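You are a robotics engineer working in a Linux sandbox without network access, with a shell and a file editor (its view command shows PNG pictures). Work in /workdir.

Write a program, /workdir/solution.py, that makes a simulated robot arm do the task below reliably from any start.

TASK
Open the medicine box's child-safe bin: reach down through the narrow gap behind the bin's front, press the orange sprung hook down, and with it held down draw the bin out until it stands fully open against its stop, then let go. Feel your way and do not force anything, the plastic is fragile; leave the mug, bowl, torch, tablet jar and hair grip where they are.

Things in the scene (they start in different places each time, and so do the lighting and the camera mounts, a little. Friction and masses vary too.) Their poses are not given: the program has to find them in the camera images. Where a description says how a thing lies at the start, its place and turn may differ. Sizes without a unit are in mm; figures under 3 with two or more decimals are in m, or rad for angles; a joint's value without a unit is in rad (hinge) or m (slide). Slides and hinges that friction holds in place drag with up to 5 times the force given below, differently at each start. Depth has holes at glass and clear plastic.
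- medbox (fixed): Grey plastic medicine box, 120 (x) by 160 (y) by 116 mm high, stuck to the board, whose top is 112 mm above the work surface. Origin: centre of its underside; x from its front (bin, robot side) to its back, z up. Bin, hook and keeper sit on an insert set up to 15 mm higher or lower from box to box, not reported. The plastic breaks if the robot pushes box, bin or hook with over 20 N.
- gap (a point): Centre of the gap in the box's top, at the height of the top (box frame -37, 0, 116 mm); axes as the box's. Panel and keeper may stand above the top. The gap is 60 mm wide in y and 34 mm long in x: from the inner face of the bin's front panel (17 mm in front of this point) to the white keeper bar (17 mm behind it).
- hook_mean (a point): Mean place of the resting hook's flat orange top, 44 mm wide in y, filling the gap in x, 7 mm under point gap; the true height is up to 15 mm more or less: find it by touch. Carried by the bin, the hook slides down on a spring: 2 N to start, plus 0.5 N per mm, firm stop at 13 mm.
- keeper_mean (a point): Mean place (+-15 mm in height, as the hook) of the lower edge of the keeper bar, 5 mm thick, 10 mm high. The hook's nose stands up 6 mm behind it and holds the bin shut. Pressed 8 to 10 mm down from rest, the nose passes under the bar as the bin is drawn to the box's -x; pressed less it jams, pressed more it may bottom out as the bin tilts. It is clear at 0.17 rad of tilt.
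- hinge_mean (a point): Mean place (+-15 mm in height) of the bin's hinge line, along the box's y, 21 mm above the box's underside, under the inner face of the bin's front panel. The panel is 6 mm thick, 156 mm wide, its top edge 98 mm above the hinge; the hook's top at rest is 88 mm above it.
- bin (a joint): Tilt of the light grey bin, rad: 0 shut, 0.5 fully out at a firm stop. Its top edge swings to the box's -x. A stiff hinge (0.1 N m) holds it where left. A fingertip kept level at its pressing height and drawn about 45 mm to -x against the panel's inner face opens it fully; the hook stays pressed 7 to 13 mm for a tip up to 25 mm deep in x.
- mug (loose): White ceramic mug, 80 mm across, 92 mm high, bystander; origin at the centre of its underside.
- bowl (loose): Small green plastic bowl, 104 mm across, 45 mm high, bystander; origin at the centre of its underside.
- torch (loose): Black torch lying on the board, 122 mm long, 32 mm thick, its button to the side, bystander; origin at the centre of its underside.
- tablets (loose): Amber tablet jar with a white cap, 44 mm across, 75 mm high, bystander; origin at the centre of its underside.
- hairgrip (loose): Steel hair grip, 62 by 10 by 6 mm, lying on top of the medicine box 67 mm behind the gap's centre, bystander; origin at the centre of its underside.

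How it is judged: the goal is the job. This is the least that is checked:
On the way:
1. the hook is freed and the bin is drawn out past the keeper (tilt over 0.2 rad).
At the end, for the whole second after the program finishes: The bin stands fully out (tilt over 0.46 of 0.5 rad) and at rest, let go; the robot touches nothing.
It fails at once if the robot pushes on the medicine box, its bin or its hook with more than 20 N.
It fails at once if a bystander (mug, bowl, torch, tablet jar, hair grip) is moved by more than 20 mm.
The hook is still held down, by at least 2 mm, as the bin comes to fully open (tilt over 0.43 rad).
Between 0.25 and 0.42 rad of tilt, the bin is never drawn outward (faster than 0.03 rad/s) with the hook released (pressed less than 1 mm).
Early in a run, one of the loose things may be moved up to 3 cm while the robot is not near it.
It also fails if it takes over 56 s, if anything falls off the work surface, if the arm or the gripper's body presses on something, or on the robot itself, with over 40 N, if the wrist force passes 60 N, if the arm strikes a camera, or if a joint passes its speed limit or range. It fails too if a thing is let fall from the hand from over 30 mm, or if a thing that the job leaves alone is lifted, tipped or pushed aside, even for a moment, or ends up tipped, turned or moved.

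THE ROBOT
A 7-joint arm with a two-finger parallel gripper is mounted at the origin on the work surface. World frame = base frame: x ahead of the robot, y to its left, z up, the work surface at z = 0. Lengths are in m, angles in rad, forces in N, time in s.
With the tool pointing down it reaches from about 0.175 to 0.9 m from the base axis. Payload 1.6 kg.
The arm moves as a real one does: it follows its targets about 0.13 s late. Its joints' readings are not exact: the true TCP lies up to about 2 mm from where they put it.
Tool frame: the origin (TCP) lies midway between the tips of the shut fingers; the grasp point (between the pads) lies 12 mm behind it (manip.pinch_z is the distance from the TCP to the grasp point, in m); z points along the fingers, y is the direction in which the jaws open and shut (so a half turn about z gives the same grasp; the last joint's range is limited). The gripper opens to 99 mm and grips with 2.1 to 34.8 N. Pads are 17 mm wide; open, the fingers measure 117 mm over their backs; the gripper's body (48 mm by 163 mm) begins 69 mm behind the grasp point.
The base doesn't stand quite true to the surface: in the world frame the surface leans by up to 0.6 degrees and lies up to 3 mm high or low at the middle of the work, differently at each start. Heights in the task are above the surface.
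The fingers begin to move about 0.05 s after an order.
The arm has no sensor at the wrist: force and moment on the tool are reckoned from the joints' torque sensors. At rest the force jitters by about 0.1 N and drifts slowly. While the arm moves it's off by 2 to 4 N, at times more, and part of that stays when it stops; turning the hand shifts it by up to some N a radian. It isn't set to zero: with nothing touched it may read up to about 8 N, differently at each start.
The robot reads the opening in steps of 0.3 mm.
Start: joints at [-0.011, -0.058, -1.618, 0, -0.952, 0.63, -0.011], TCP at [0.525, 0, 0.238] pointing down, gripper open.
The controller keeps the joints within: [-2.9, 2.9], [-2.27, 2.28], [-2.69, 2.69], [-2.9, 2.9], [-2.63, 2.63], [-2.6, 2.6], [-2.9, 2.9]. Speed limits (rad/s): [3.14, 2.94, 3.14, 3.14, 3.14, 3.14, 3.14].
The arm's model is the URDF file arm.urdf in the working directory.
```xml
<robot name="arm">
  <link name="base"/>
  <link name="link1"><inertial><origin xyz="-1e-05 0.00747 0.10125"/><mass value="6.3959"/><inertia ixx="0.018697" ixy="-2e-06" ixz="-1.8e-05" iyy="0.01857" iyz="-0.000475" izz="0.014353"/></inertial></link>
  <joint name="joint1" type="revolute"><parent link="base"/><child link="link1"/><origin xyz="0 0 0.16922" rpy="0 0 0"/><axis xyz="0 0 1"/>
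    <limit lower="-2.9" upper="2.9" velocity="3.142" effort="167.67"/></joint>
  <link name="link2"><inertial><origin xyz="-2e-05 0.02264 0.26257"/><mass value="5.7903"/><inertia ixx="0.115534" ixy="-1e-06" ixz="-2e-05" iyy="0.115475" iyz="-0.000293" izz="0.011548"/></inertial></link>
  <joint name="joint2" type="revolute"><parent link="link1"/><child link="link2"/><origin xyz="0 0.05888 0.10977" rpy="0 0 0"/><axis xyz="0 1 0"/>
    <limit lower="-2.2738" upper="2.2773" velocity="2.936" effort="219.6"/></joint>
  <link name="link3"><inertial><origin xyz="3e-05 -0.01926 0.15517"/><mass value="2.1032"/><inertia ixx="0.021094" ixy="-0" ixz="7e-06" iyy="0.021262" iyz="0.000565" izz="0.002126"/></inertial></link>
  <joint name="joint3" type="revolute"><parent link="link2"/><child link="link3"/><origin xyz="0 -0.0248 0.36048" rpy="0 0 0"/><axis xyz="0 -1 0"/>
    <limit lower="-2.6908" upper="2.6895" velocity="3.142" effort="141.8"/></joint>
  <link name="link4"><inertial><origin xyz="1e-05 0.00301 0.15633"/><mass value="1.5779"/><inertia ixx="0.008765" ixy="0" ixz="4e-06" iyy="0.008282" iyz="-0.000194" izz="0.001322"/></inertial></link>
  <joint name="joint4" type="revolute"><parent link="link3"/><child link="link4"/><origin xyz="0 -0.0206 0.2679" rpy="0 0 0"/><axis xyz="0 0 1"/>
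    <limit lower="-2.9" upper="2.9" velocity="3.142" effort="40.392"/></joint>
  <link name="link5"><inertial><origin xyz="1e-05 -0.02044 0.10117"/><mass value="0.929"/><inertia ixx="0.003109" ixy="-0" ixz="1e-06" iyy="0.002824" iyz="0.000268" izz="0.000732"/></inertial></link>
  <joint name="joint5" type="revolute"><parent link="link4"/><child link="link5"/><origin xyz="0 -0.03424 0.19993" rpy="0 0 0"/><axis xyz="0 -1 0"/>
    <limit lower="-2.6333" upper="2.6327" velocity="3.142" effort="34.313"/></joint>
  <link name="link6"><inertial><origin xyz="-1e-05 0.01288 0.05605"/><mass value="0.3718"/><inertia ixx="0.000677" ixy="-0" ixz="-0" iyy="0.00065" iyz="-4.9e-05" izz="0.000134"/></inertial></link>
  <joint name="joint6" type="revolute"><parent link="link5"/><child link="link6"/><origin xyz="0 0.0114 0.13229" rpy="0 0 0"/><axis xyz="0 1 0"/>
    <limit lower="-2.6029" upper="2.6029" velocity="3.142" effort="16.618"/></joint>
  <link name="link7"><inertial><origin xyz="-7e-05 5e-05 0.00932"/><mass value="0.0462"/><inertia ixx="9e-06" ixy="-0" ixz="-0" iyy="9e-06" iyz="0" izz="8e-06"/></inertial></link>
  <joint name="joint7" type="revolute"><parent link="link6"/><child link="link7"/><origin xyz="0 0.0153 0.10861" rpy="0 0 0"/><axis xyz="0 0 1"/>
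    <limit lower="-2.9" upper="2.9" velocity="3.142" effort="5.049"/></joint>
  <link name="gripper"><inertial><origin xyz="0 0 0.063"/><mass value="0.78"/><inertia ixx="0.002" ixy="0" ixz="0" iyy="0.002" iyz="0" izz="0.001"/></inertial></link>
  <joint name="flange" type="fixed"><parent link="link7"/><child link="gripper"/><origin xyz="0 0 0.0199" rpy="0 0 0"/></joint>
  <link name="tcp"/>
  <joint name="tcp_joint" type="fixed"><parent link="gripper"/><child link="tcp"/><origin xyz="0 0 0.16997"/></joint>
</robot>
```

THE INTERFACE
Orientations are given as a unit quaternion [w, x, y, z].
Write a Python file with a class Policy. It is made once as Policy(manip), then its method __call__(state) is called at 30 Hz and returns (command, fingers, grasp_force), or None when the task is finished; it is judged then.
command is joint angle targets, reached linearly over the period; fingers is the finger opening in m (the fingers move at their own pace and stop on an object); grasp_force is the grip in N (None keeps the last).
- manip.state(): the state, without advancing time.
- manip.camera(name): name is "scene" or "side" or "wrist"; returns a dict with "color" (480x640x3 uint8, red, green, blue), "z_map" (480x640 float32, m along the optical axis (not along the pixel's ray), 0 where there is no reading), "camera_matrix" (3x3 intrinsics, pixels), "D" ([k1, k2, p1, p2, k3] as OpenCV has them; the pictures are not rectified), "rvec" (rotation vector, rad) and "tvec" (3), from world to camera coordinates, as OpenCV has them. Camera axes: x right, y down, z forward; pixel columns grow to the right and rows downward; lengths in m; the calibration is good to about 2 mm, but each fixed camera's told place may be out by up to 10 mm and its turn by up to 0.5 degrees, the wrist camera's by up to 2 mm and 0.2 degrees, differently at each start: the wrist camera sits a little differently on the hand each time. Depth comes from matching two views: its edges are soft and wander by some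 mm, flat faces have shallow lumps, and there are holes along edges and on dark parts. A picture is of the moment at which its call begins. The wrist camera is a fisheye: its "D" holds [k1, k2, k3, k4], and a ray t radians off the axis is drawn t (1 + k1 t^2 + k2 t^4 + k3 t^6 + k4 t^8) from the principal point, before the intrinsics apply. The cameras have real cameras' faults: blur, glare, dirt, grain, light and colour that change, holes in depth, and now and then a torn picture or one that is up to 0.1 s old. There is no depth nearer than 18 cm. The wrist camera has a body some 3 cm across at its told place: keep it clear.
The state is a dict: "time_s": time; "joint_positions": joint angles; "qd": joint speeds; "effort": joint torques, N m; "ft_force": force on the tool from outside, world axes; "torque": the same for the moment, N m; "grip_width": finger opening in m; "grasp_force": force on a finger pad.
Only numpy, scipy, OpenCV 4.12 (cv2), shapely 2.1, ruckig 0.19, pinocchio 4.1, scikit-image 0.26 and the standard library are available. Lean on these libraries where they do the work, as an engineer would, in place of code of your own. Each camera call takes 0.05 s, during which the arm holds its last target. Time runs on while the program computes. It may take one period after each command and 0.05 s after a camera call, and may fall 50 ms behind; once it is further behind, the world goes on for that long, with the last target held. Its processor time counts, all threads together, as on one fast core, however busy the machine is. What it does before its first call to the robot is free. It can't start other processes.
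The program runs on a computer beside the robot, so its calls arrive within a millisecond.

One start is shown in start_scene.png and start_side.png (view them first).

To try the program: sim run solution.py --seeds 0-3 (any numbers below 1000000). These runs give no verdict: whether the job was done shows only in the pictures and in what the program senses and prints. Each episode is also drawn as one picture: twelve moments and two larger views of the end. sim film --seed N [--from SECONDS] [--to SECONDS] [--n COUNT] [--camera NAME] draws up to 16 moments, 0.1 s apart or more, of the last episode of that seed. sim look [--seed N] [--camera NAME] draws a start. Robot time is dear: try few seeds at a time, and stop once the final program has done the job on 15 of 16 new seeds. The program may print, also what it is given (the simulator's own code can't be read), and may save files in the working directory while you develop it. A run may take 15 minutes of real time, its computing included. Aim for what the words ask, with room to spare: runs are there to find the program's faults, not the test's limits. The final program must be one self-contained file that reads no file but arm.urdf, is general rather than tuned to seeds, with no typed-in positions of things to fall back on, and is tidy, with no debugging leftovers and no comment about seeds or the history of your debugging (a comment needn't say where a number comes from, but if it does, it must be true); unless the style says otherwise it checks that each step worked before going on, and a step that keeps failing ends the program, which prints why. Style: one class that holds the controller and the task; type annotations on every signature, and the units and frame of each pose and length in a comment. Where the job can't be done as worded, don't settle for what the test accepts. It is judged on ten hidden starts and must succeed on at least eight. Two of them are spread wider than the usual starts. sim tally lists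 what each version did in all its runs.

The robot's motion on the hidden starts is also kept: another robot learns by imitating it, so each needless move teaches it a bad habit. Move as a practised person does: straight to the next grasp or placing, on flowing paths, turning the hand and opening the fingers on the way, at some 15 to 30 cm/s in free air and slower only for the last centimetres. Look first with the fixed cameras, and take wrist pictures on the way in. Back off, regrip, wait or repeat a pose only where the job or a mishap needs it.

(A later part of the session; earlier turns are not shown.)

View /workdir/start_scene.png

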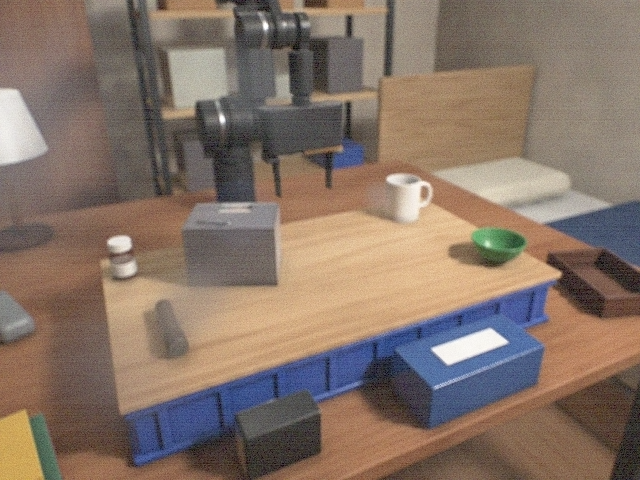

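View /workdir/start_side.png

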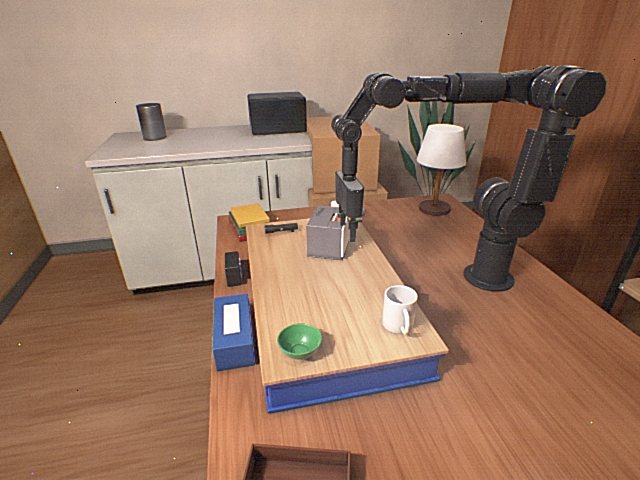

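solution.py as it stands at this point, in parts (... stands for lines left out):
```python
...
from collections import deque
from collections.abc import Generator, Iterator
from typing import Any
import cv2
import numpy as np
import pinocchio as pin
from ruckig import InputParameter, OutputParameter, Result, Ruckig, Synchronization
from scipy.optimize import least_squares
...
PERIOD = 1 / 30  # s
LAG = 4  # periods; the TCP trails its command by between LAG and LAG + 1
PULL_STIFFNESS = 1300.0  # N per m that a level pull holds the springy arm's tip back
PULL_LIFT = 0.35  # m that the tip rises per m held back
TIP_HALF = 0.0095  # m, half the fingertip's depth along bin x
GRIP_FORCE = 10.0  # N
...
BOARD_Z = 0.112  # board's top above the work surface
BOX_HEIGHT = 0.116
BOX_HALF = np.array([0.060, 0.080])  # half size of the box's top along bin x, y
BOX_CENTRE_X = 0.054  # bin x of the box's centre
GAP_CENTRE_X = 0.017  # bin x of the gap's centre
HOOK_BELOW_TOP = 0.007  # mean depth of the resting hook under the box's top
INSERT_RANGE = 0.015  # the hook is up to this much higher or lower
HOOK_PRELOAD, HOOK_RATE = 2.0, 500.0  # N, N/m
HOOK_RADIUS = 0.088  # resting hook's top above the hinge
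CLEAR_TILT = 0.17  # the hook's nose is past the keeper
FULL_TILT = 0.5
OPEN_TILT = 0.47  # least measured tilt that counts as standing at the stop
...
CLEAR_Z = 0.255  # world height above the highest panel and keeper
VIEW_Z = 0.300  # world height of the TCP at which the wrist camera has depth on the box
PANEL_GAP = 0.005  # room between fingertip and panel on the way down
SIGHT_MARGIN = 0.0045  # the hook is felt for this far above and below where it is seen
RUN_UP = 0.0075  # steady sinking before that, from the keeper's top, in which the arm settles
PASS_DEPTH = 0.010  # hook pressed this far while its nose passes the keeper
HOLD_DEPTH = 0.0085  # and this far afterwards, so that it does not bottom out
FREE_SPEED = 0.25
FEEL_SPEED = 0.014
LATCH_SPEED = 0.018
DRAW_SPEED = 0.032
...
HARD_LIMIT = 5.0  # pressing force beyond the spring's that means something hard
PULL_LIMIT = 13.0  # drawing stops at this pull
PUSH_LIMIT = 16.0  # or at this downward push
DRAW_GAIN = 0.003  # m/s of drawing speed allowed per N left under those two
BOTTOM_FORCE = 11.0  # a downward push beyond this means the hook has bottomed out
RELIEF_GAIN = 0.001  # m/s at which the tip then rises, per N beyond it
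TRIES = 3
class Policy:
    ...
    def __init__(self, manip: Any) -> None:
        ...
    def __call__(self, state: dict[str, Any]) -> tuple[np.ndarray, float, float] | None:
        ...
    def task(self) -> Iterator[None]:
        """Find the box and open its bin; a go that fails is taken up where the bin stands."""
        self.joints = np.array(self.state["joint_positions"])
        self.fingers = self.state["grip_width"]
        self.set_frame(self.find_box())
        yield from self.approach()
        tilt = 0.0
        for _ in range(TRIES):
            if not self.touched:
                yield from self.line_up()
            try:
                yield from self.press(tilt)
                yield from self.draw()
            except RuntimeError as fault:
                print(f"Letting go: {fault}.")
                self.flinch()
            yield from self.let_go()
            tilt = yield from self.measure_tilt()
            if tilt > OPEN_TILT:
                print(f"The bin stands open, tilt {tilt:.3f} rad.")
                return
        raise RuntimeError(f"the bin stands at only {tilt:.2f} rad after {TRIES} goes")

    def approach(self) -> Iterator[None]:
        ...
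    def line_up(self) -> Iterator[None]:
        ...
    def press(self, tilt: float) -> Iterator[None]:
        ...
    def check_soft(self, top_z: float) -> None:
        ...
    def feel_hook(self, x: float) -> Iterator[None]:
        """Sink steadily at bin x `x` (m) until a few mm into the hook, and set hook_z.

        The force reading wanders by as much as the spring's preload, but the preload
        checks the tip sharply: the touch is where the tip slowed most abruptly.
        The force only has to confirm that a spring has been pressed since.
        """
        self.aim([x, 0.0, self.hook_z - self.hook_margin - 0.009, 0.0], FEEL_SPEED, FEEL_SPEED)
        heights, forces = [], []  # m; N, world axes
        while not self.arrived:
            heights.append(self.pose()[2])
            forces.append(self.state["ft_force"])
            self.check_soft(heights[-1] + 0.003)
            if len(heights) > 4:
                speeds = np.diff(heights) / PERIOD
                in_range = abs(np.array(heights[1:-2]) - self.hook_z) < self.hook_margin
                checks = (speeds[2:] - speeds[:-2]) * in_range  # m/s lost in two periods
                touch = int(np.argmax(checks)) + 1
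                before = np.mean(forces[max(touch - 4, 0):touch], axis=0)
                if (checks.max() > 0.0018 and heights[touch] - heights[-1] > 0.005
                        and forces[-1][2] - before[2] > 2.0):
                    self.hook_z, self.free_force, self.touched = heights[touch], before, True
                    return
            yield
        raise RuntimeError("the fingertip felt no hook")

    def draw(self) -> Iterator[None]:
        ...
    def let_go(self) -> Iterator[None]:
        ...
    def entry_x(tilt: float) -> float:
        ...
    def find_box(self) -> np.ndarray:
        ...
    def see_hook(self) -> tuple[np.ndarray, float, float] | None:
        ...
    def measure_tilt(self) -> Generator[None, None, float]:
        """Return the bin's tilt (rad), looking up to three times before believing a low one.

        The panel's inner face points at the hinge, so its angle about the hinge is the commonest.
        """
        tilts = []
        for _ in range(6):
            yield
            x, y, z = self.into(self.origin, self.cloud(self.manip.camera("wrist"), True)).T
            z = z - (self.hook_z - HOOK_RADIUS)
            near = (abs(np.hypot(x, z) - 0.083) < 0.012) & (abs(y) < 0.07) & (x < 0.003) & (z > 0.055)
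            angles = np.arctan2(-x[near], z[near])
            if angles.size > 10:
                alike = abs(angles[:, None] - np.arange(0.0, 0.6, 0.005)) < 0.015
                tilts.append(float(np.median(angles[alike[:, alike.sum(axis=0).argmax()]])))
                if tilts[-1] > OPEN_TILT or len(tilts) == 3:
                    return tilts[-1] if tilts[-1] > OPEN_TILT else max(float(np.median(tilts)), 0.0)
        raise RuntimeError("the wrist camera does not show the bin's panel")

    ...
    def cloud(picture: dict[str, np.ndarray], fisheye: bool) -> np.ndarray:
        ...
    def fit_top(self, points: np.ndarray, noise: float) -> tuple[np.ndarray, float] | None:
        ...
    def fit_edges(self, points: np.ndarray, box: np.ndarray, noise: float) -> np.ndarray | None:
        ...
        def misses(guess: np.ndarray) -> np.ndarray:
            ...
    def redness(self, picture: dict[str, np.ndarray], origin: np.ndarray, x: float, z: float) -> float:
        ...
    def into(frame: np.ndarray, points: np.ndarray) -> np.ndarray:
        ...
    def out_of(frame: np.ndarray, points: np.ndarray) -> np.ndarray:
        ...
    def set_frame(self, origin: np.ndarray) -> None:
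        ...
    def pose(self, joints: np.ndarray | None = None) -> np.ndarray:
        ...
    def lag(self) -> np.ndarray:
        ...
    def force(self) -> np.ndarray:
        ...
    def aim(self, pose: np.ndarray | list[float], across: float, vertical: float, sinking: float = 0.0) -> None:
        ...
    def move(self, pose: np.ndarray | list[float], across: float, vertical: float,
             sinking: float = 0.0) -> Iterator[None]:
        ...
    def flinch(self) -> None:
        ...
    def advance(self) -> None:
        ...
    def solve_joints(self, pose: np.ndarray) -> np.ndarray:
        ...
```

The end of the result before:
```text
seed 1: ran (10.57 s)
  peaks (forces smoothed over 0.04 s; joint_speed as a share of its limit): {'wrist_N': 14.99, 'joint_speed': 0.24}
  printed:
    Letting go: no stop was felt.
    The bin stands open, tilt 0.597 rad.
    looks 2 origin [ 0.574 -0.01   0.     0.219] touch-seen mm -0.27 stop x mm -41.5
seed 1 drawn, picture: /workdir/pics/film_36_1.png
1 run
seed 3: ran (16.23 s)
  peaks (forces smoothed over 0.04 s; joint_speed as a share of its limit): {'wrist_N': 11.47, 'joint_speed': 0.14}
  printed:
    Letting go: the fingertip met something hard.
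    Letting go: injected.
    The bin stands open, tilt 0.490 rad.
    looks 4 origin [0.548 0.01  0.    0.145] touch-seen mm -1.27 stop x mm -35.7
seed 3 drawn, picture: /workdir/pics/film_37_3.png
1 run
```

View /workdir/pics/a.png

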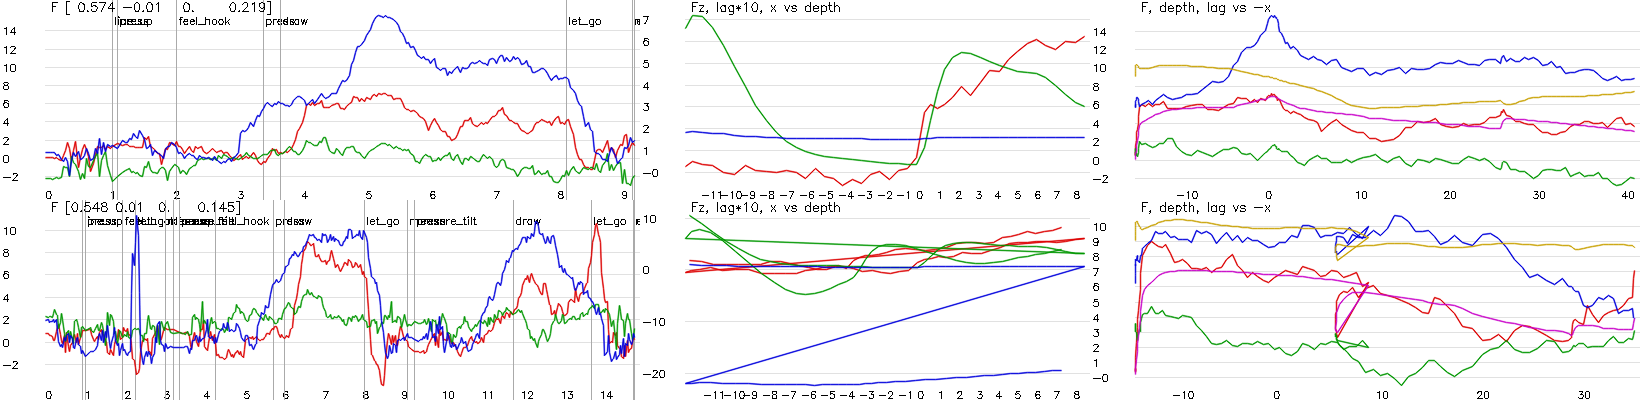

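```bash
cd /workdir; python3 - <<'E'
s=open('solution.py').read()
def rep(a,b):
    global s
    assert s.count(a)==1,a
    s=s.replace(a,b)
rep("""                if tilts[-1] > OPEN_TILT or len(tilts) == 3:
                    return tilts[-1] if tilts[-1] > OPEN_TILT else max(float(np.median(tilts)), 0.0)
""","""                if tilts[-1] > OPEN_TILT:
                    return tilts[-1]
                if len(tilts) == 3:
                    return max(float(np.median(tilts)), 0.0)
""")
rep("""            if angles.size > 10:
                alike = abs(angles[:, None] - np.arange(0.0, 0.6, 0.005)) < 0.015
                tilts""","""            alike = abs(angles[:, None] - np.arange(0.0, FULL_TILT + 0.05, 0.005)) < 0.015
            if alike.sum(axis=0).max() > 5:
                tilts""")
rep("self.check_soft(heights[-1] + 0.003)","self.check_soft(heights[-1] + 0.003)  # the hook may be under the tip already")
open('solution.py','w').write(s)
E
cat > dev/fuzz.py <<'E'
import sys; sys.path.insert(0,'.')
from solution import *
rng=np.random.default_rng(0); bad=0; vm=0; T=[]
q0=np.array([-0.011,-0.058,-1.618,0,-0.952,0.63,-0.011])
for n in range(500):
    o=np.array([rng.uniform(.33,.75),rng.uniform(-.25,.25),0,rng.uniform(-1.2,1.2)]); hz=.221+rng.uniform(-.015,.015)
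    p=Policy(None); p.find_box=lambda:o+rng.normal(0,1,4)*[.008,.008,0,.03]; p.see_hook=lambda:(o+rng.normal(0,1,4)*[.0003,.0003,0,.002],hz,SIGHT_MARGIN)
    def mt():
        yield; return .5
    p.measure_tilt=mt
    def fh(x):
        p.touched=True; yield
    p.feel_hook=fh
    H=[q0]*5; k=0
    import io,contextlib
    out=io.StringIO()
    with contextlib.redirect_stdout(out):
      try:
        while k<1500:
            r=p(dict(joint_positions=(H[-4]+H[-5])/2,grip_width=.099 if k<5 else 0,ft_force=rng.normal(0,.8,3)))
            if r is None: break
            vm=max(vm,abs(r[0]-H[-1]).max()*30); H.append(r[0]); k+=1
      except Exception as e: print('EXC',e)
    T.append(k/30)
    if 'stands open' not in out.getvalue() or k>600: bad+=1; print(o,k,out.getvalue()[:400])
print(bad,vm,max(T))
E
OMP_NUM_THREADS=1 python3 dev/fuzz.py | tail -30; cat solution.py; awk 'length>120' solution.py
```

```text
0 2.07582645146684 8.933333333333334
"""Open the medicine box's child-safe bin with the tips of the shut fingers.

The fixed cameras find the box, the wrist camera refines its place, touch finds
the hook's height and the bin's stop, and a last wrist picture checks the tilt.

Units are m, rad, N and s. Two frames are used:
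  world: the robot's base frame.
  bin:   axes as the medicine box's (x from front to back, z up); x = y = 0 at the
         middle of the shut panel's inner face, over the hinge; z is world height.
A pose is [x, y, z, yaw] of the TCP with the fingers pointing down; at yaw 0 the
jaws open along y and the wrist camera is on the +x side.
"""

from collections import deque
from collections.abc import Generator, Iterator
from typing import Any

import cv2
import numpy as np
import pinocchio as pin
from ruckig import InputParameter, OutputParameter, Result, Ruckig, Synchronization
from scipy.optimize import least_squares

# Robot
PERIOD = 1 / 30  # s
LAG = 4  # periods; the TCP trails its command by between LAG and LAG + 1
PULL_STIFFNESS = 1300.0  # N per m that a level pull holds the springy arm's tip back
PULL_LIFT = 0.35  # m that the tip rises per m held back
TIP_HALF = 0.0095  # m, half the fingertip's depth along bin x
GRIP_FORCE = 10.0  # N

# Box (m, rad)
BOARD_Z = 0.112  # board's top above the work surface
BOX_HEIGHT = 0.116
BOX_HALF = np.array([0.060, 0.080])  # half size of the box's top along bin x, y
BOX_CENTRE_X = 0.054  # bin x of the box's centre
GAP_CENTRE_X = 0.017  # bin x of the gap's centre
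HOOK_BELOW_TOP = 0.007  # mean depth of the resting hook under the box's top
INSERT_RANGE = 0.015  # the hook is up to this much higher or lower
HOOK_PRELOAD, HOOK_RATE = 2.0, 500.0  # N, N/m
HOOK_RADIUS = 0.088  # resting hook's top above the hinge
CLEAR_TILT = 0.17  # the hook's nose is past the keeper
FULL_TILT = 0.5
OPEN_TILT = 0.47  # least measured tilt that counts as standing at the stop

# Motion (m, m/s)
CLEAR_Z = 0.255  # world height above the highest panel and keeper
VIEW_Z = 0.300  # world height of the TCP at which the wrist camera has depth on the box
PANEL_GAP = 0.005  # room between fingertip and panel on the way down
SIGHT_MARGIN = 0.0045  # the hook is felt for this far above and below where it is seen
RUN_UP = 0.0075  # steady sinking before that, from the keeper's top, in which the arm settles
PASS_DEPTH = 0.010  # hook pressed this far while its nose passes the keeper
HOLD_DEPTH = 0.0085  # and this far afterwards, so that it does not bottom out
FREE_SPEED = 0.25
FEEL_SPEED = 0.014
LATCH_SPEED = 0.018
DRAW_SPEED = 0.032

# Force limits (N), well under the 20 N that break the plastic
HARD_LIMIT = 5.0  # pressing force beyond the spring's that means something hard
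PULL_LIMIT = 13.0  # drawing stops at this pull
PUSH_LIMIT = 16.0  # or at this downward push
DRAW_GAIN = 0.003  # m/s of drawing speed allowed per N left under those two
BOTTOM_FORCE = 11.0  # a downward push beyond this means the hook has bottomed out
RELIEF_GAIN = 0.001  # m/s at which the tip then rises, per N beyond it

TRIES = 3


class Policy:
    """Controller and task. The task is a generator that yields once per period."""

    def __init__(self, manip: Any) -> None:
        self.manip = manip
        self.model = pin.buildModelFromUrdf("arm.urdf")
        self.data = self.model.createData()
        self.tcp_id = self.model.getFrameId("tcp")
        self.planner = Ruckig(4, PERIOD)
        self.plan = InputParameter(4)  # planned pose, bin frame
        self.planned = OutputParameter(4)
        self.arrived = True
        self.recent: deque[np.ndarray] = deque(maxlen=LAG + 1)  # last planned poses, bin frame
        self.holding = False  # whether the tip's measured height is servoed to the plan
        self.sag = 0.0  # m, that servo's integral part
        self.trim = 0.0  # m, its whole correction to the planned height
        self.state: dict[str, Any] = {}
        self.joints = np.zeros(7)  # rad, last joint command
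        self.fingers = 0.0  # m, commanded opening
        self.origin = np.zeros(4)  # bin frame as [x, y, 0, yaw] in the world (m, rad)
        self.hook_z = 0.0  # m, world height of the resting hook's top
        self.hook_margin = 0.0  # m, how far from hook_z it may be until touched
        self.touched = False
        self.free_force = np.zeros(3)  # N, world axes, the reading with nothing touched
        self.script = self.task()

    def __call__(self, state: dict[str, Any]) -> tuple[np.ndarray, float, float] | None:
        self.state = state
        try:
            next(self.script)
            self.advance()
        except StopIteration:
            return None
        except RuntimeError as fault:
            print(f"Giving up: {fault}.")
            return None
        return self.joints, self.fingers, GRIP_FORCE

    # ---------------------------------------------------------------- task

    def task(self) -> Iterator[None]:
        """Find the box and open its bin; a go that fails is taken up where the bin stands."""
        self.joints = np.array(self.state["joint_positions"])
        self.fingers = self.state["grip_width"]
        self.set_frame(self.find_box())
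        yield from self.approach()
        tilt = 0.0
        for _ in range(TRIES):
            if not self.touched:
                yield from self.line_up()
            try:
                yield from self.press(tilt)
                yield from self.draw()
            except RuntimeError as fault:
                print(f"Letting go: {fault}.")
                self.flinch()
            yield from self.let_go()
            tilt = yield from self.measure_tilt()
            if tilt > OPEN_TILT:
                print(f"The bin stands open, tilt {tilt:.3f} rad.")
                return
        raise RuntimeError(f"the bin stands at only {tilt:.2f} rad after {TRIES} goes")

    def approach(self) -> Iterator[None]:
        """Rise clear of the box and swing over its gap, shutting the fingers on the way."""
        x, y, _, yaw = self.plan.current_position
        self.aim([x, y, VIEW_Z, yaw], FREE_SPEED, FREE_SPEED)
        while self.plan.current_position[2] < CLEAR_Z:
            yield
        self.aim([self.entry_x(0.0), 0.0, VIEW_Z, 0.0], FREE_SPEED, FREE_SPEED)
        while not self.arrived:
            if self.pose()[2] > CLEAR_Z:
                self.fingers = 0.0
            yield

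    def line_up(self) -> Iterator[None]:
        """Refine the bin frame and the hook's height until two wrist pictures agree."""
        above = np.array([self.entry_x(0.0), 0.0, VIEW_Z, 0.0])  # bin frame
        last = None
        for _ in range(10):
            sight = self.see_hook()
            if sight is not None:
                origin, self.hook_z, self.hook_margin = sight
                self.set_frame(origin)
                place = np.array([*origin[:2], self.hook_z])  # world
                if np.linalg.norm((self.plan.current_position - above)[:2]) > 0.025:
                    yield from self.move(above, FREE_SPEED, FREE_SPEED)
                elif last is not None and np.linalg.norm(place - last) < 0.0015:
                    return
                last = place
            yield
        raise RuntimeError("the wrist camera gives no steady view of the box and its hook")

    def press(self, tilt: float) -> Iterator[None]:
        """Reach down just behind the panel, which leans by `tilt` rad, and press the hook."""
        for _ in range(30):
            if self.state["grip_width"] < 0.005:
                break
            yield
        else:
            raise RuntimeError("the fingers do not shut")
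        x = self.entry_x(tilt)
        start_z = self.hook_z + self.hook_margin + RUN_UP
        yield from self.move([x, 0.0, start_z, 0.0], FREE_SPEED, FREE_SPEED, FEEL_SPEED)
        self.free_force = np.array(self.state["ft_force"])
        if not self.touched:
            yield from self.feel_hook(x)
        self.holding = True
        z = self.hook_z - (PASS_DEPTH if tilt < CLEAR_TILT else HOLD_DEPTH)
        self.aim([x, 0.0, z, 0.0], FEEL_SPEED, FEEL_SPEED)
        for _ in range(90):
            self.check_soft(self.hook_z + 0.01 * tilt)  # a tilted hook meets the tip's edge sooner
            if self.pose()[2] < z + 0.001:
                return
            yield
        raise RuntimeError("the hook does not go down")

    def check_soft(self, top_z: float) -> None:
        """Fail if the tip is pushed up harder than by a hook that rests at world height `top_z` (m)."""
        pressed = top_z - self.pose()[2]
        spring = HOOK_PRELOAD + HOOK_RATE * pressed if pressed > 0 else 0.0
        if self.force()[2] > spring + HARD_LIMIT:
            raise RuntimeError("the fingertip met something hard")

    def feel_hook(self, x: float) -> Iterator[None]:
        """Sink steadily at bin x `x` (m) until a few mm into the hook, and set hook_z.

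        The force reading wanders by as much as the spring's preload, but the preload
        checks the tip sharply: the touch is where the tip slowed most abruptly.
        The force only has to confirm that a spring has been pressed since.
        """
        self.aim([x, 0.0, self.hook_z - self.hook_margin - 0.009, 0.0], FEEL_SPEED, FEEL_SPEED)
        heights, forces = [], []  # m; N, world axes
        while not self.arrived:
            heights.append(self.pose()[2])
            forces.append(self.state["ft_force"])
            self.check_soft(heights[-1] + 0.003)  # the hook may be under the tip already
            if len(heights) > 4:
                speeds = np.diff(heights) / PERIOD
                in_range = abs(np.array(heights[1:-2]) - self.hook_z) < self.hook_margin
                checks = (speeds[2:] - speeds[:-2]) * in_range  # m/s lost in two periods
                touch = int(np.argmax(checks)) + 1
                before = np.mean(forces[max(touch - 4, 0):touch], axis=0)
                if (checks.max() > 0.0018 and heights[touch] - heights[-1] > 0.005
                        and forces[-1][2] - before[2] > 2.0):
                    self.hook_z, self.free_force, self.touched = heights[touch], before, True
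                    return
            yield
        raise RuntimeError("the fingertip felt no hook")

    def draw(self) -> Iterator[None]:
        """Draw the bin out with the hook held down, the slower the harder it pulls, up to its stop."""
        nose_clear = self.entry_x(CLEAR_TILT) - PANEL_GAP  # m, bin x of the TCP, as the next two
        at_stop = self.entry_x(FULL_TILT) - PANEL_GAP
        near_stop = at_stop + 0.010
        depth, relief = PASS_DEPTH, 0.0  # m
        track: deque[float] = deque(maxlen=20)  # m, the TCP's last bin x
        least_lag = np.inf  # m, along bin x, since coming near the stop
        while True:
            x = self.pose()[0]
            track.append(x)
            stalled = len(track) == track.maxlen and track[0] - x < 0.001
            if x < near_stop:
                least_lag = min(least_lag, self.lag()[0])
                if stalled or self.lag()[0] - least_lag > 0.0015:
                    return
                if x < at_stop - 0.008:
                    raise RuntimeError("no stop was felt")
            elif stalled:
                yield from self.move([x, 0.0, self.hook_z - depth, 0.0], DRAW_SPEED, FEEL_SPEED)
                if x < nose_clear or depth > PASS_DEPTH + 0.002:
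                    raise RuntimeError("the bin is stuck")
                print("The nose catches on the keeper: pressing deeper.")
                depth += 0.0012
                yield from self.move([x, 0.0, self.hook_z - depth, 0.0], DRAW_SPEED, FEEL_SPEED / 3)
                track.clear()
            if x < nose_clear:
                depth = HOLD_DEPTH
            speed = LATCH_SPEED if x > nose_clear else DRAW_SPEED if x > near_stop else FEEL_SPEED
            # The force reading drifts and the arm's give is only roughly known: take their mean.
            pull = (np.linalg.norm(self.force()[:2]) + PULL_STIFFNESS * self.lag()[0]) / 2
            push = self.force()[2]
            speed = np.clip(DRAW_GAIN * min(PULL_LIMIT - pull, PUSH_LIMIT - push), 0.0002, speed)
            relief = float(np.clip(relief + RELIEF_GAIN * PERIOD * (push - BOTTOM_FORCE), 0.0, 0.004))
            self.aim([at_stop - 0.025, 0.0, self.hook_z - depth + relief, 0.0], speed, FEEL_SPEED / 2)
            yield

    def let_go(self) -> Iterator[None]:
        """Let the hook up, following the leaning panel so as not to drag the bin back, and lift away."""
        x, _, z, _ = self.pose()
        slope = max(TIP_HALF - x, 0.0) / (HOOK_RADIUS - HOLD_DEPTH)
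        above = [x - 0.006 * slope, 0.0, VIEW_Z, 0.0]  # bin frame
        self.holding = False
        self.aim(above, DRAW_SPEED, DRAW_SPEED)
        while self.plan.current_position[2] < min(z, self.hook_z) + 0.007:
            yield
        yield from self.move(above, DRAW_SPEED, FREE_SPEED)

    @staticmethod
    def entry_x(tilt: float) -> float:
        """Bin x (m) of a pressing TCP that is PANEL_GAP behind a panel leaning by `tilt` rad."""
        return TIP_HALF + PANEL_GAP - (HOOK_RADIUS - HOLD_DEPTH) * np.tan(tilt)

    # -------------------------------------------------------------- vision

    def find_box(self) -> np.ndarray:
        """The bin frame as [x, y, 0, yaw] in the world (m, rad), from a fixed camera."""
        for name in ("scene", "side") * TRIES:
            found = self.fit_top(self.cloud(self.manip.camera(name), False), 0.008)
            if found is not None:
                return found[0]
        raise RuntimeError("the fixed cameras do not show the medicine box")

    def see_hook(self) -> tuple[np.ndarray, float, float] | None:
        """From a wrist picture: the bin frame in the world, the hook's world height and its margin (m)."""
        picture = self.manip.camera("wrist")
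        points = self.cloud(picture, True)
        found = self.fit_top(points, 0.003)
        if found is None:
            return None
        origin, top_z = found
        hook_z, margin = top_z - HOOK_BELOW_TOP, INSERT_RANGE + SIGHT_MARGIN
        x, y, z = self.into(origin, points).T
        on_hook = (abs(x - GAP_CENTRE_X) < 0.010) & (abs(y) < 0.016) & (abs(z - hook_z) < margin)
        if on_hook.sum() > 25:
            hook_z, margin = float(np.median(z[on_hook])), SIGHT_MARGIN
        hook = self.redness(picture, origin, GAP_CENTRE_X, hook_z)
        top = self.redness(picture, origin, BOX_CENTRE_X + 0.010, top_z)
        return (origin, hook_z, margin) if hook > top + 0.04 else None

    def measure_tilt(self) -> Generator[None, None, float]:
        """Return the bin's tilt (rad), looking up to three times before believing a low one.

        The panel's inner face points at the hinge, so its angle about the hinge is the commonest.
        """
        tilts = []
        for _ in range(6):
            yield
            x, y, z = self.into(self.origin, self.cloud(self.manip.camera("wrist"), True)).T
            z = z - (self.hook_z - HOOK_RADIUS)
            near = (abs(np.hypot(x, z) - 0.083) < 0.012) & (abs(y) < 0.07) & (x < 0.003) & (z > 0.055)
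            angles = np.arctan2(-x[near], z[near])
            alike = abs(angles[:, None] - np.arange(0.0, FULL_TILT + 0.05, 0.005)) < 0.015
            if alike.sum(axis=0).max() > 5:
                tilts.append(float(np.median(angles[alike[:, alike.sum(axis=0).argmax()]])))
                if tilts[-1] > OPEN_TILT:
                    return tilts[-1]
                if len(tilts) == 3:
                    return max(float(np.median(tilts)), 0.0)
        raise RuntimeError("the wrist camera does not show the bin's panel")

    @staticmethod
    def cloud(picture: dict[str, np.ndarray], fisheye: bool) -> np.ndarray:
        """World points (N x 3, m) of every second pixel that has depth."""
        depth = picture["z_map"][::2, ::2]
        rows, columns = np.nonzero(depth > 0)
        if not rows.size:
            return np.empty((0, 3))
        pixels = 2.0 * np.column_stack([columns, rows]).reshape(-1, 1, 2)
        undistort = cv2.fisheye.undistortPoints if fisheye else cv2.undistortPoints
        rays = undistort(pixels, picture["camera_matrix"], picture["D"]).reshape(-1, 2)
        points = np.column_stack([rays, np.ones(len(rays))]) * depth[rows, columns, None]
        return (points - picture["tvec"]) @ cv2.Rodrigues(picture["rvec"])[0]

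    def fit_top(self, points: np.ndarray, noise: float) -> tuple[np.ndarray, float] | None:
        """Find the box's top in world points whose error is up to `noise` m.

        Returns the bin frame as [x, y, 0, yaw] in the world and the top's world height (m, rad).
        """
        corner, cell, cells = np.array([0.2, -0.48]), 0.004, (200, 240)  # world grid over the arm's reach
        index = np.floor((points[:, :2] - corner) / cell).astype(int)
        inside = ((index >= 0) & (index < cells)).all(axis=1)
        board = points[inside & (abs(points[:, 2] - BOARD_Z) < 0.03), 2]
        if board.size < 200:
            return None
        high = inside & (abs(points[:, 2] - np.median(board) - BOX_HEIGHT) < 0.014)
        points, index = points[high], tuple(index[high].T)
        grid = np.zeros(cells, np.uint8)
        grid[index] = 1
        for operation in (cv2.MORPH_CLOSE, cv2.MORPH_OPEN):
            grid = cv2.morphologyEx(grid, operation, np.ones((5, 5), np.uint8))
        count, labels, stats, _ = cv2.connectedComponentsWithStats(grid)
        if count < 2:
            return None
        shares = stats[1:, cv2.CC_STAT_AREA] * cell ** 2 / (4 * BOX_HALF.prod())
        best = int(np.argmin(abs(shares - 1)))
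        if not 0.45 < shares[best] < 1.5:
            return None
        points = points[labels[index] == best + 1]
        top_z = float(np.median(points[:, 2]))
        centre, (length, width), angle = cv2.minAreaRect(points[:, :2].astype(np.float32))
        yaw = np.radians(angle + (90 if length > width else 0))
        yaw = (yaw + np.pi / 2) % np.pi - np.pi / 2  # the front is on the robot's side
        box = self.fit_edges(points[abs(points[:, 2] - top_z) < noise], np.array([*centre, 0.0, yaw]), noise)
        if box is None:
            return None
        return np.append(self.out_of(box, np.array([-BOX_CENTRE_X, 0.0, 0.0])), box[3]), top_z

    def fit_edges(self, points: np.ndarray, box: np.ndarray, noise: float) -> np.ndarray | None:
        """Refine `box`, the top's [x, y, 0, yaw] in the world (m, rad), on its back and side edges.

        The front edge is left out: the panel there stands at an unknown height.
        """
        local = self.into(box, points)
        edges = []  # axis, sign and the outermost world point of each 8 mm strip
        for axis, sign in ((0, 1), (1, 1), (1, -1)):
            along = local[:, 1 - axis]
            strips = np.where(abs(along) < BOX_HALF[1 - axis] - 0.012, np.floor(along / 0.008), np.nan)
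            outermost = [np.argmax(np.where(strips == strip, sign * local[:, axis], -np.inf))
                         for strip in np.unique(strips[~np.isnan(strips)])]
            if len(outermost) < 5:
                return None
            edges.append((axis, sign, points[outermost]))

        def misses(guess: np.ndarray) -> np.ndarray:
            x, y, yaw, swell = guess  # soft depth edges lie `swell` m outside the true ones
            frame = np.array([x, y, 0.0, yaw])
            return np.concatenate([sign * self.into(frame, edge)[:, axis] - BOX_HALF[axis] - swell
                                   for axis, sign, edge in edges])

        fit = least_squares(misses, [*box[[0, 1, 3]], 0.0], loss="soft_l1", f_scale=noise / 3,
                            x_scale=[1, 1, 10, 1])
        if np.median(abs(fit.fun)) > 0.5 * noise or abs(fit.x[3]) > 1.5 * noise:
            return None
        return np.insert(fit.x[:3], 2, 0.0)

    def redness(self, picture: dict[str, np.ndarray], origin: np.ndarray, x: float, z: float) -> float:
        """Red less blue, as a share of brightness, of a small level patch at (x, 0, z) m in frame `origin`."""
        patch = np.array([[x + dx, y, z] for dx in (-0.005, 0.0, 0.005) for y in np.linspace(-0.015, 0.015, 7)])
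        pixels = cv2.fisheye.projectPoints(self.out_of(origin, patch)[None], picture["rvec"], picture["tvec"],
                                           picture["camera_matrix"], picture["D"])[0][0]
        columns, rows = np.clip(np.rint(pixels), 0, [639, 479]).astype(int).T
        colours = picture["color"][rows, columns].astype(float)
        return float(np.median((colours[:, 0] - colours[:, 2]) / (colours.sum(axis=1) + 1)))

    # -------------------------------------------------------------- frames

    @staticmethod
    def into(frame: np.ndarray, points: np.ndarray) -> np.ndarray:
        """World points (m) in `frame`, given as [x, y, z, yaw] in the world."""
        return (points - frame[:3]) @ pin.rpy.rpyToMatrix(0.0, 0.0, frame[3])

    @staticmethod
    def out_of(frame: np.ndarray, points: np.ndarray) -> np.ndarray:
        """Points (m) of `frame`, given as [x, y, z, yaw] in the world, in the world."""
        return points @ pin.rpy.rpyToMatrix(0.0, 0.0, frame[3]).T + frame[:3]

    def set_frame(self, origin: np.ndarray) -> None:
        """Adopt `origin` ([x, y, 0, yaw] in the world) as the bin frame; the plan must be at rest."""
        self.origin = origin
        here = self.pose(self.joints)
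        self.plan.current_position = here
        self.plan.current_velocity = self.plan.current_acceleration = np.zeros(4)
        self.recent.extend([here] * (LAG + 1))
        self.aim(here, FREE_SPEED, FREE_SPEED)

    # ---------------------------------------------------------- controller

    def pose(self, joints: np.ndarray | None = None) -> np.ndarray:
        """The TCP's pose (m, rad, bin frame) at `joints`, by default the measured ones."""
        pin.framesForwardKinematics(self.model, self.data,
                                    self.state["joint_positions"] if joints is None else joints)
        tcp = self.data.oMf[self.tcp_id]
        yaw = np.arctan2(-tcp.rotation[1, 0], -tcp.rotation[0, 0])
        return np.append(self.into(self.origin, tcp.translation), yaw - self.origin[3])

    def lag(self) -> np.ndarray:
        """How far (m, rad, bin frame) the TCP is from where it would be in free air."""
        return self.pose() - (self.recent[0] + self.recent[1]) / 2

    def force(self) -> np.ndarray:
        """Contact force on the tool (N, world axes)."""
        return self.state["ft_force"] - self.free_force

    def aim(self, pose: np.ndarray | list[float], across: float, vertical: float, sinking: float = 0.0) -> None:
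        """Head for `pose` (bin frame) at up to `across` and `vertical` m/s, arriving with `sinking` m/s."""
        _, sideways, _, turn = abs(np.subtract(pose, self.plan.current_position))
        level = Synchronization.Phase if sideways + turn > 1e-5 else Synchronization.No
        self.plan.per_dof_synchronization = [level, level, Synchronization.No, level]
        self.plan.target_position = list(pose)
        self.plan.target_velocity = [0.0, 0.0, -sinking, 0.0]
        self.plan.max_velocity = [across, across, vertical, 1.5]
        self.plan.max_acceleration = [0.9, 0.9, 0.7, 4.0]
        self.plan.max_jerk = [6.0, 6.0, 3.0 if sinking else 6.0, 30.0]
        self.arrived = False

    def move(self, pose: np.ndarray | list[float], across: float, vertical: float,
             sinking: float = 0.0) -> Iterator[None]:
        """As `aim`, lasting until the plan gets there."""
        self.aim(pose, across, vertical, sinking)
        while not self.arrived:
            yield

    def flinch(self) -> None:
        """Restart the plan from where the TCP is, which at once takes the strain off."""
        self.holding, self.trim = False, 0.0
        self.joints = np.array(self.state["joint_positions"])
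        self.set_frame(self.origin)

    def advance(self) -> None:
        """Step the plan by one period and turn it into the joint command."""
        if self.holding:  # both pressing and pulling would lift the tip by a millimetre or two
            pull, _, lift, _ = self.lag()
            self.sag = float(np.clip(self.sag + 0.12 * lift, -0.001, 0.0018))
            self.trim = -self.sag - PULL_LIFT * pull
        else:
            self.sag, self.trim = 0.0, 0.85 * self.trim
        self.arrived = self.planner.update(self.plan, self.planned) == Result.Finished
        self.planned.pass_to_input(self.plan)
        pose = np.array(self.plan.current_position)
        self.recent.append(pose)
        self.joints = self.solve_joints(pose + [0.0, 0.0, self.trim, 0.0])

    def solve_joints(self, pose: np.ndarray) -> np.ndarray:
        """Joint angles (rad) nearest the last command that put the TCP at `pose` (bin frame)."""
        position = self.out_of(self.origin, pose[:3])
        rotation = pin.rpy.rpyToMatrix(0.0, np.pi, self.origin[3] + pose[3])
        joints = self.joints
        for _ in range(4):
            jacobian = pin.computeFrameJacobian(self.model, self.data, joints, self.tcp_id,
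                                                pin.LOCAL_WORLD_ALIGNED)
            tcp = pin.updateFramePlacement(self.model, self.data, self.tcp_id)
            error = np.append(position - tcp.translation, pin.log3(rotation @ tcp.rotation.T))
            joints = joints + jacobian.T @ np.linalg.solve(jacobian @ jacobian.T + 1e-5 * np.eye(6), error)
            joints = np.clip(joints, self.model.lowerPositionLimit + 0.05, self.model.upperPositionLimit - 0.05)
        if np.linalg.norm(error[:3]) > 0.002:
            raise RuntimeError("the box is out of reach")
        return joints
```

```bash
cd /workdir; python3 - <<'E'
s=open('solution.py').read()
def rep(a,b):
    global s
    assert s.count(a)==1,a
    s=s.replace(a,b)
rep("""        least_lag = np.inf  # m, along bin x, since coming near the stop
""","""        least_lag = np.inf  # m, along bin x, since running freely near the stop
""")
rep("""                least_lag = min(least_lag, self.lag()[0])
""","""                if track[0] - x > 0.002:
                    least_lag = min(least_lag, self.lag()[0])
""")
open('solution.py','w').write(s)
E
mk(){ cat solution.py dev/tail.py > dev/$1.py; cat >> dev/$1.py; }
mk fa <<'E'
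    def draw(s):
        yield from super().draw(); s.end=s.pose()
    def task(s):
        yield from super().task()
        x=s.end[0]+.002
        yield from s.move([x,0,s.hook_z+.014,0],.1,.1,.008)
        s.aim([x,0,s.hook_z-.009,0],.008,.008); H=[]
        while not s.arrived:
            H.append([(s.pose()[2]-s.hook_z)*1e3,s.force()[2]]); yield
        H=np.array(H); v=np.diff(H[:,0]); c=(v[2:]-v[:-2])*(H[1:-2,0]<7); i=c.argmax()+1
        print('end',s.end[0]*1e3,(s.end[2]-s.hook_z)*1e3,'retouch',H[i],c.max(),H[::6].round(1).T)
        yield from s.let_go()
E
sim run dev/fa.py --seeds 4,6
```

```text
seed 4: ran (15.37 s)
  peaks (forces smoothed over 0.04 s; joint_speed as a share of its limit): {'wrist_N': 11.61, 'joint_speed': 0.24}
  printed:
    The bin stands open, tilt 0.508 rad.
    end -35.42898965958761 -8.451134570318125 retouch [-1.73960786 -0.05782899] 0.12463213042693244 [[15.1 13.6 11.9 10.1  8.4  6.8  5.2  3.6  2.   0.4 -1.2 -2.3 -3.8 -5.3
      -6.9]
     [-1.5 -0.8 -0.2 -0.2 -0.4 -0.1  0.1  0.3 -0.5 -0.4 -0.5  1.4  3.4  4.7
       5.5]]
    looks 2 origin [ 0.626  0.112  0.    -0.022] touch-seen mm 2.05 stop x mm -35.4
seed 6: ran (13.77 s)
  peaks (forces smoothed over 0.04 s; joint_speed as a share of its limit): {'wrist_N': 9.77, 'joint_speed': 0.28}
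  printed:
    The bin stands open, tilt 0.481 rad.
    end -27.405849931214053 -7.882217641561301 retouch [ 2.64967369 -0.51631908] 0.10030850214737264 [[15.6 13.7 12.  10.2  8.5  6.9  5.3  3.7  2.2  1.  -0.6 -2.  -3.3 -4.6
      -5.9]
     [-0.1  0.4  0.6  0.5 -0.  -0.4 -0.1 -0.4  1.4  3.3  4.9  6.6  7.4  8.1
       9.1]]
    looks 2 origin [ 0.518 -0.06   0.     0.193] touch-seen mm -1.57 stop x mm -27.2
seed 4 drawn, picture: /workdir/pics/film_39_4.png
seed 6 drawn, picture: /workdir/pics/film_39_6.png
2 run
```

```bash
cd /workdir; sed -i 's/TIP_HALF = 0.0095/TIP_HALF = 0.0085/; s/near_stop = at_stop + 0.010/near_stop = at_stop + 0.012/' solution.py; sim run solution.py --seeds 100-107
```

```text
seed 100: ran (9.43 s)
  peaks (forces smoothed over 0.04 s; joint_speed as a share of its limit): {'wrist_N': 10.84, 'joint_speed': 0.29}
  printed:
    The bin stands open, tilt 0.494 rad.
seed 101: ran (10.2 s)
  peaks (forces smoothed over 0.04 s; joint_speed as a share of its limit): {'wrist_N': 12.93, 'joint_speed': 0.36}
  printed:
    The bin stands open, tilt 0.490 rad.
seed 102: ran (10.1 s)
  peaks (forces smoothed over 0.04 s; joint_speed as a share of its limit): {'wrist_N': 11.88, 'joint_speed': 0.21}
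  printed:
    The bin stands open, tilt 0.509 rad.
seed 103: ran (9.63 s)
  peaks (forces smoothed over 0.04 s; joint_speed as a share of its limit): {'wrist_N': 11.22, 'joint_speed': 0.14}
  printed:
    The bin stands open, tilt 0.500 rad.
seed 104: ran (9.43 s)
  peaks (forces smoothed over 0.04 s; joint_speed as a share of its limit): {'wrist_N': 9.86, 'joint_speed': 0.24}
  printed:
    The bin stands open, tilt 0.495 rad.
seed 105: ran (10.2 s)
  peaks (forces smoothed over 0.04 s; joint_speed as a share of its limit): {'wrist_N': 11.79, 'joint_speed': 0.21}
  printed:
    The bin stands open, tilt 0.499 rad.
seed 106: ran (9.7 s)
  peaks (forces smoothed over 0.04 s; joint_speed as a share of its limit): {'wrist_N': 10.82, 'joint_speed': 0.13}
  printed:
    The bin stands open, tilt 0.497 rad.
seed 107: ran (9.47 s)
  peaks (forces smoothed over 0.04 s; joint_speed as a share of its limit): {'wrist_N': 10.4, 'joint_speed': 0.14}
  printed:
    The bin stands open, tilt 0.498 rad.
seed 100 drawn, picture: /workdir/pics/film_47_100.png
seed 101 drawn, picture: /workdir/pics/film_47_101.png
seed 102 drawn, picture: /workdir/pics/film_47_102.png
seed 103 drawn, picture: /workdir/pics/film_47_103.png
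seed 104 drawn, picture: /workdir/pics/film_47_104.png
seed 105 drawn, picture: /workdir/pics/film_47_105.png
seed 106 drawn, picture: /workdir/pics/film_47_106.png
seed 107 drawn, picture: /workdir/pics/film_47_107.png
8 run
```

```bash
cd /workdir; sim run solution.py --seeds 108-115; sim tally; python3 - <<'E'
import cv2,glob,numpy as np
fs=sorted(glob.glob('pics/film_*_1[01]?.png'),key=lambda f:f[-7:]); T=[]
for f in fs:
    im=cv2.imread(f); T.append(np.hstack([cv2.resize(im[760:960,190:390],(180,180)),cv2.resize(im[790:1070,740:1050],(200,180))]))
cv2.imwrite('pics/a.png',np.vstack([np.hstack(T[i:i+4]) for i in range(0,16,4)]))
E
```

View /workdir/pics/a.png

View /workdir/pics/film_47_101.png

```text
seed 108: ran (9.73 s)
  peaks (forces smoothed over 0.04 s; joint_speed as a share of its limit): {'wrist_N': 10.61, 'joint_speed': 0.23}
  printed:
    The bin stands open, tilt 0.506 rad.
seed 109: ran (9.5 s)
  peaks (forces smoothed over 0.04 s; joint_speed as a share of its limit): {'wrist_N': 10.01, 'joint_speed': 0.26}
  printed:
    The bin stands open, tilt 0.492 rad.
seed 110: ran (9.53 s)
  peaks (forces smoothed over 0.04 s; joint_speed as a share of its limit): {'wrist_N': 10.05, 'joint_speed': 0.19}
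  printed:
    The bin stands open, tilt 0.491 rad.
seed 111: ran (9.53 s)
  peaks (forces smoothed over 0.04 s; joint_speed as a share of its limit): {'wrist_N': 9.58, 'joint_speed': 0.2}
  printed:
    The bin stands open, tilt 0.500 rad.
seed 112: ran (9.93 s)
  peaks (forces smoothed over 0.04 s; joint_speed as a share of its limit): {'wrist_N': 12.91, 'joint_speed': 0.34}
  printed:
    The bin stands open, tilt 0.501 rad.
seed 113: ran (10.3 s)
  peaks (forces smoothed over 0.04 s; joint_speed as a share of its limit): {'wrist_N': 11.23, 'joint_speed': 0.22}
  printed:
    The bin stands open, tilt 0.494 rad.
seed 114: ran (9.97 s)
  peaks (forces smoothed over 0.04 s; joint_speed as a share of its limit): {'wrist_N': 13.6, 'joint_speed': 0.29}
  printed:
    The bin stands open, tilt 0.499 rad.
seed 115: ran (9.3 s)
  peaks (forces smoothed over 0.04 s; joint_speed as a share of its limit): {'wrist_N': 10.91, 'joint_speed': 0.12}
  printed:
    The bin stands open, tilt 0.517 rad.
seed 108 drawn, picture: /workdir/pics/film_55_108.png
seed 109 drawn, picture: /workdir/pics/film_55_109.png
seed 110 drawn, picture: /workdir/pics/film_55_110.png
seed 111 drawn, picture: /workdir/pics/film_55_111.png
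seed 112 drawn, picture: /workdir/pics/film_55_112.png
seed 113 drawn, picture: /workdir/pics/film_55_113.png
seed 114 drawn, picture: /workdir/pics/film_55_114.png
seed 115 drawn, picture: /workdir/pics/film_55_115.png
8 run
version 1, dev/grab.py: 8 runs, on seeds 0-7; peak wrist force 0 N, highest fall 0 mm, largest shift of a thing to be left alone 0 mm
version 2, dev/base.py: 8 runs, on seeds 0-7; peak wrist force 1 N, highest fall 0 mm, largest shift of a thing to be left alone 0 mm
version 3, dev/probe.py: 3 runs, on seeds 0-2; peak wrist force 17 N, highest fall 0 mm, largest shift of a thing to be left alone 0 mm
version 4, dev/logged.py: 4 runs, on seeds 0-3; peak wrist force 37 N, highest fall 0 mm, largest shift of a thing to be left alone 0 mm
version 5, dev/logged.py: 3 runs, on seeds 0-2; peak wrist force 24 N, highest fall 0 mm, largest shift of a thing to be left alone 0 mm
version 6, dev/logged.py: 6 runs, on seeds 0-5; peak wrist force 12 N, highest fall 0 mm, largest shift of a thing to be left alone 0 mm
version 7, dev/fa.py: 2 runs, on seeds 0,2; peak wrist force 16 N, highest fall 0 mm, largest shift of a thing to be left alone 0 mm
version 8, dev/fb.py: 1 runs, on seeds 1; peak wrist force 25 N, highest fall 0 mm, largest shift of a thing to be left alone 0 mm
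version 9, dev/fa.py: 1 runs, on seeds 1; peak wrist force 15 N, highest fall 0 mm, largest shift of a thing to be left alone 0 mm
version 10, dev/fb.py: 1 runs, on seeds 3; peak wrist force 12 N, highest fall 0 mm, largest shift of a thing to be left alone 0 mm
version 11, dev/fa.py: 2 runs, on seeds 4,6; peak wrist force 12 N, highest fall 0 mm, largest shift of a thing to be left alone 0 mm
version 12, solution.py as it stands: 16 runs, on seeds 100-115; peak wrist force 14 N, highest fall 0 mm, largest shift of a thing to be left alone 0 mm
```

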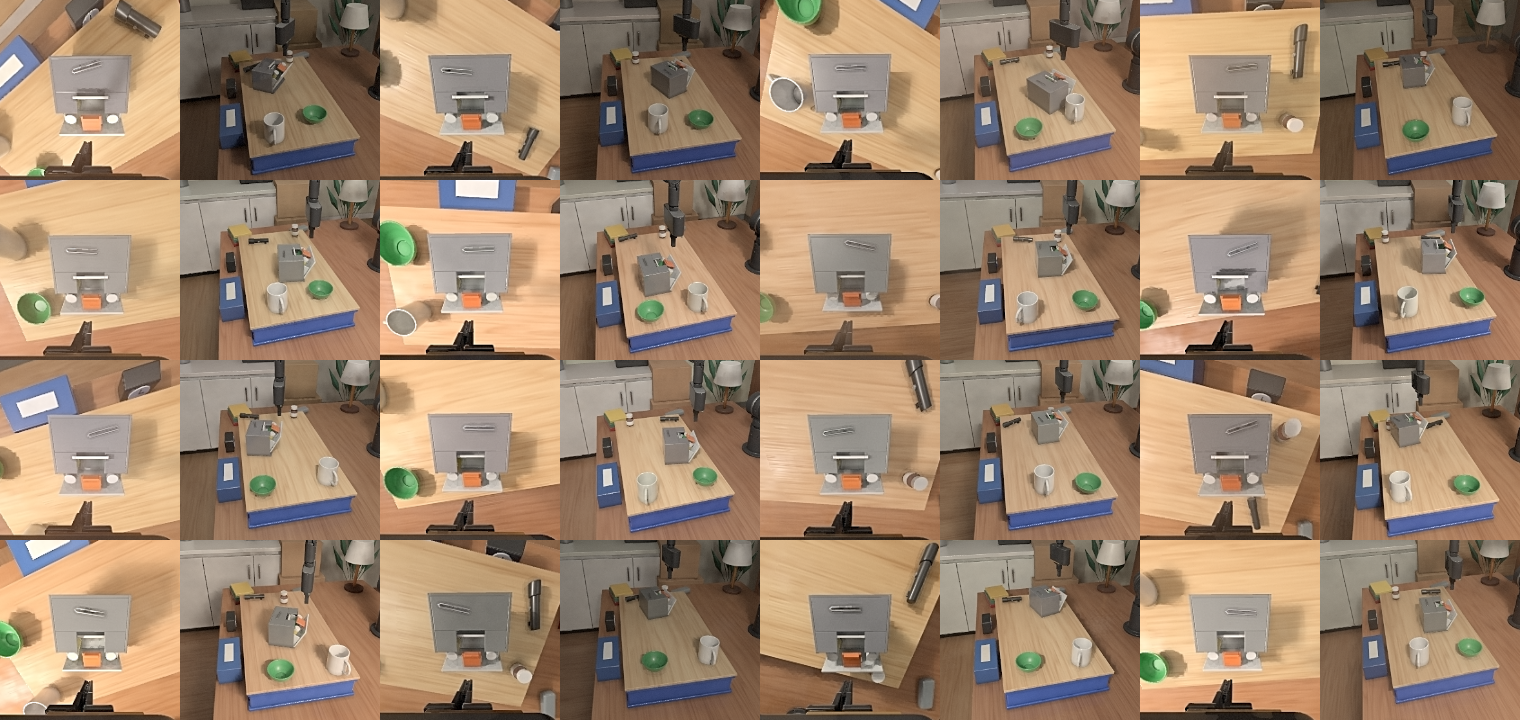

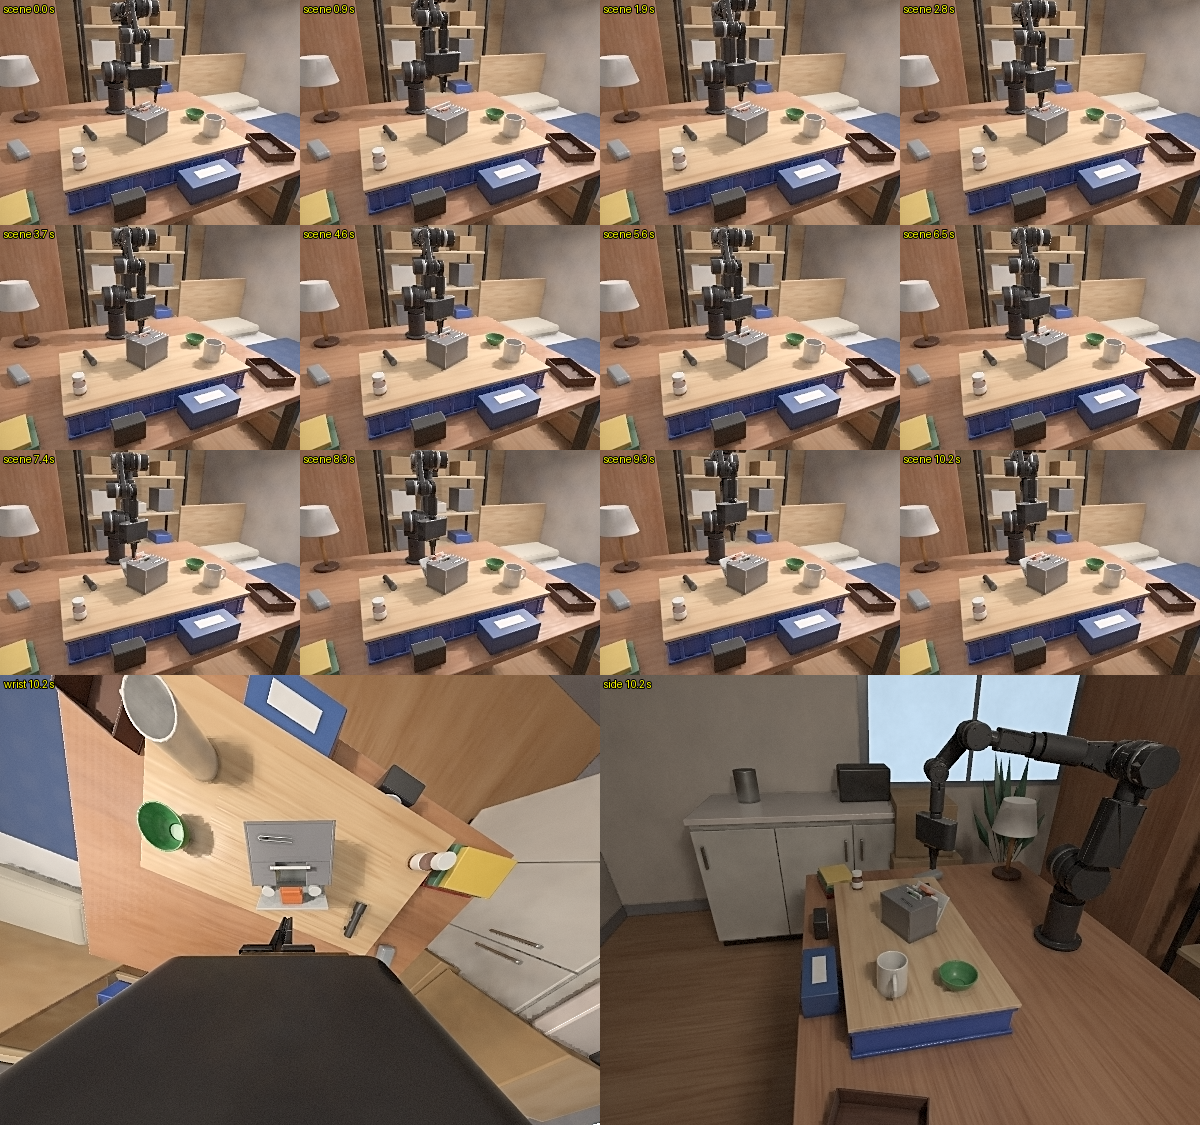

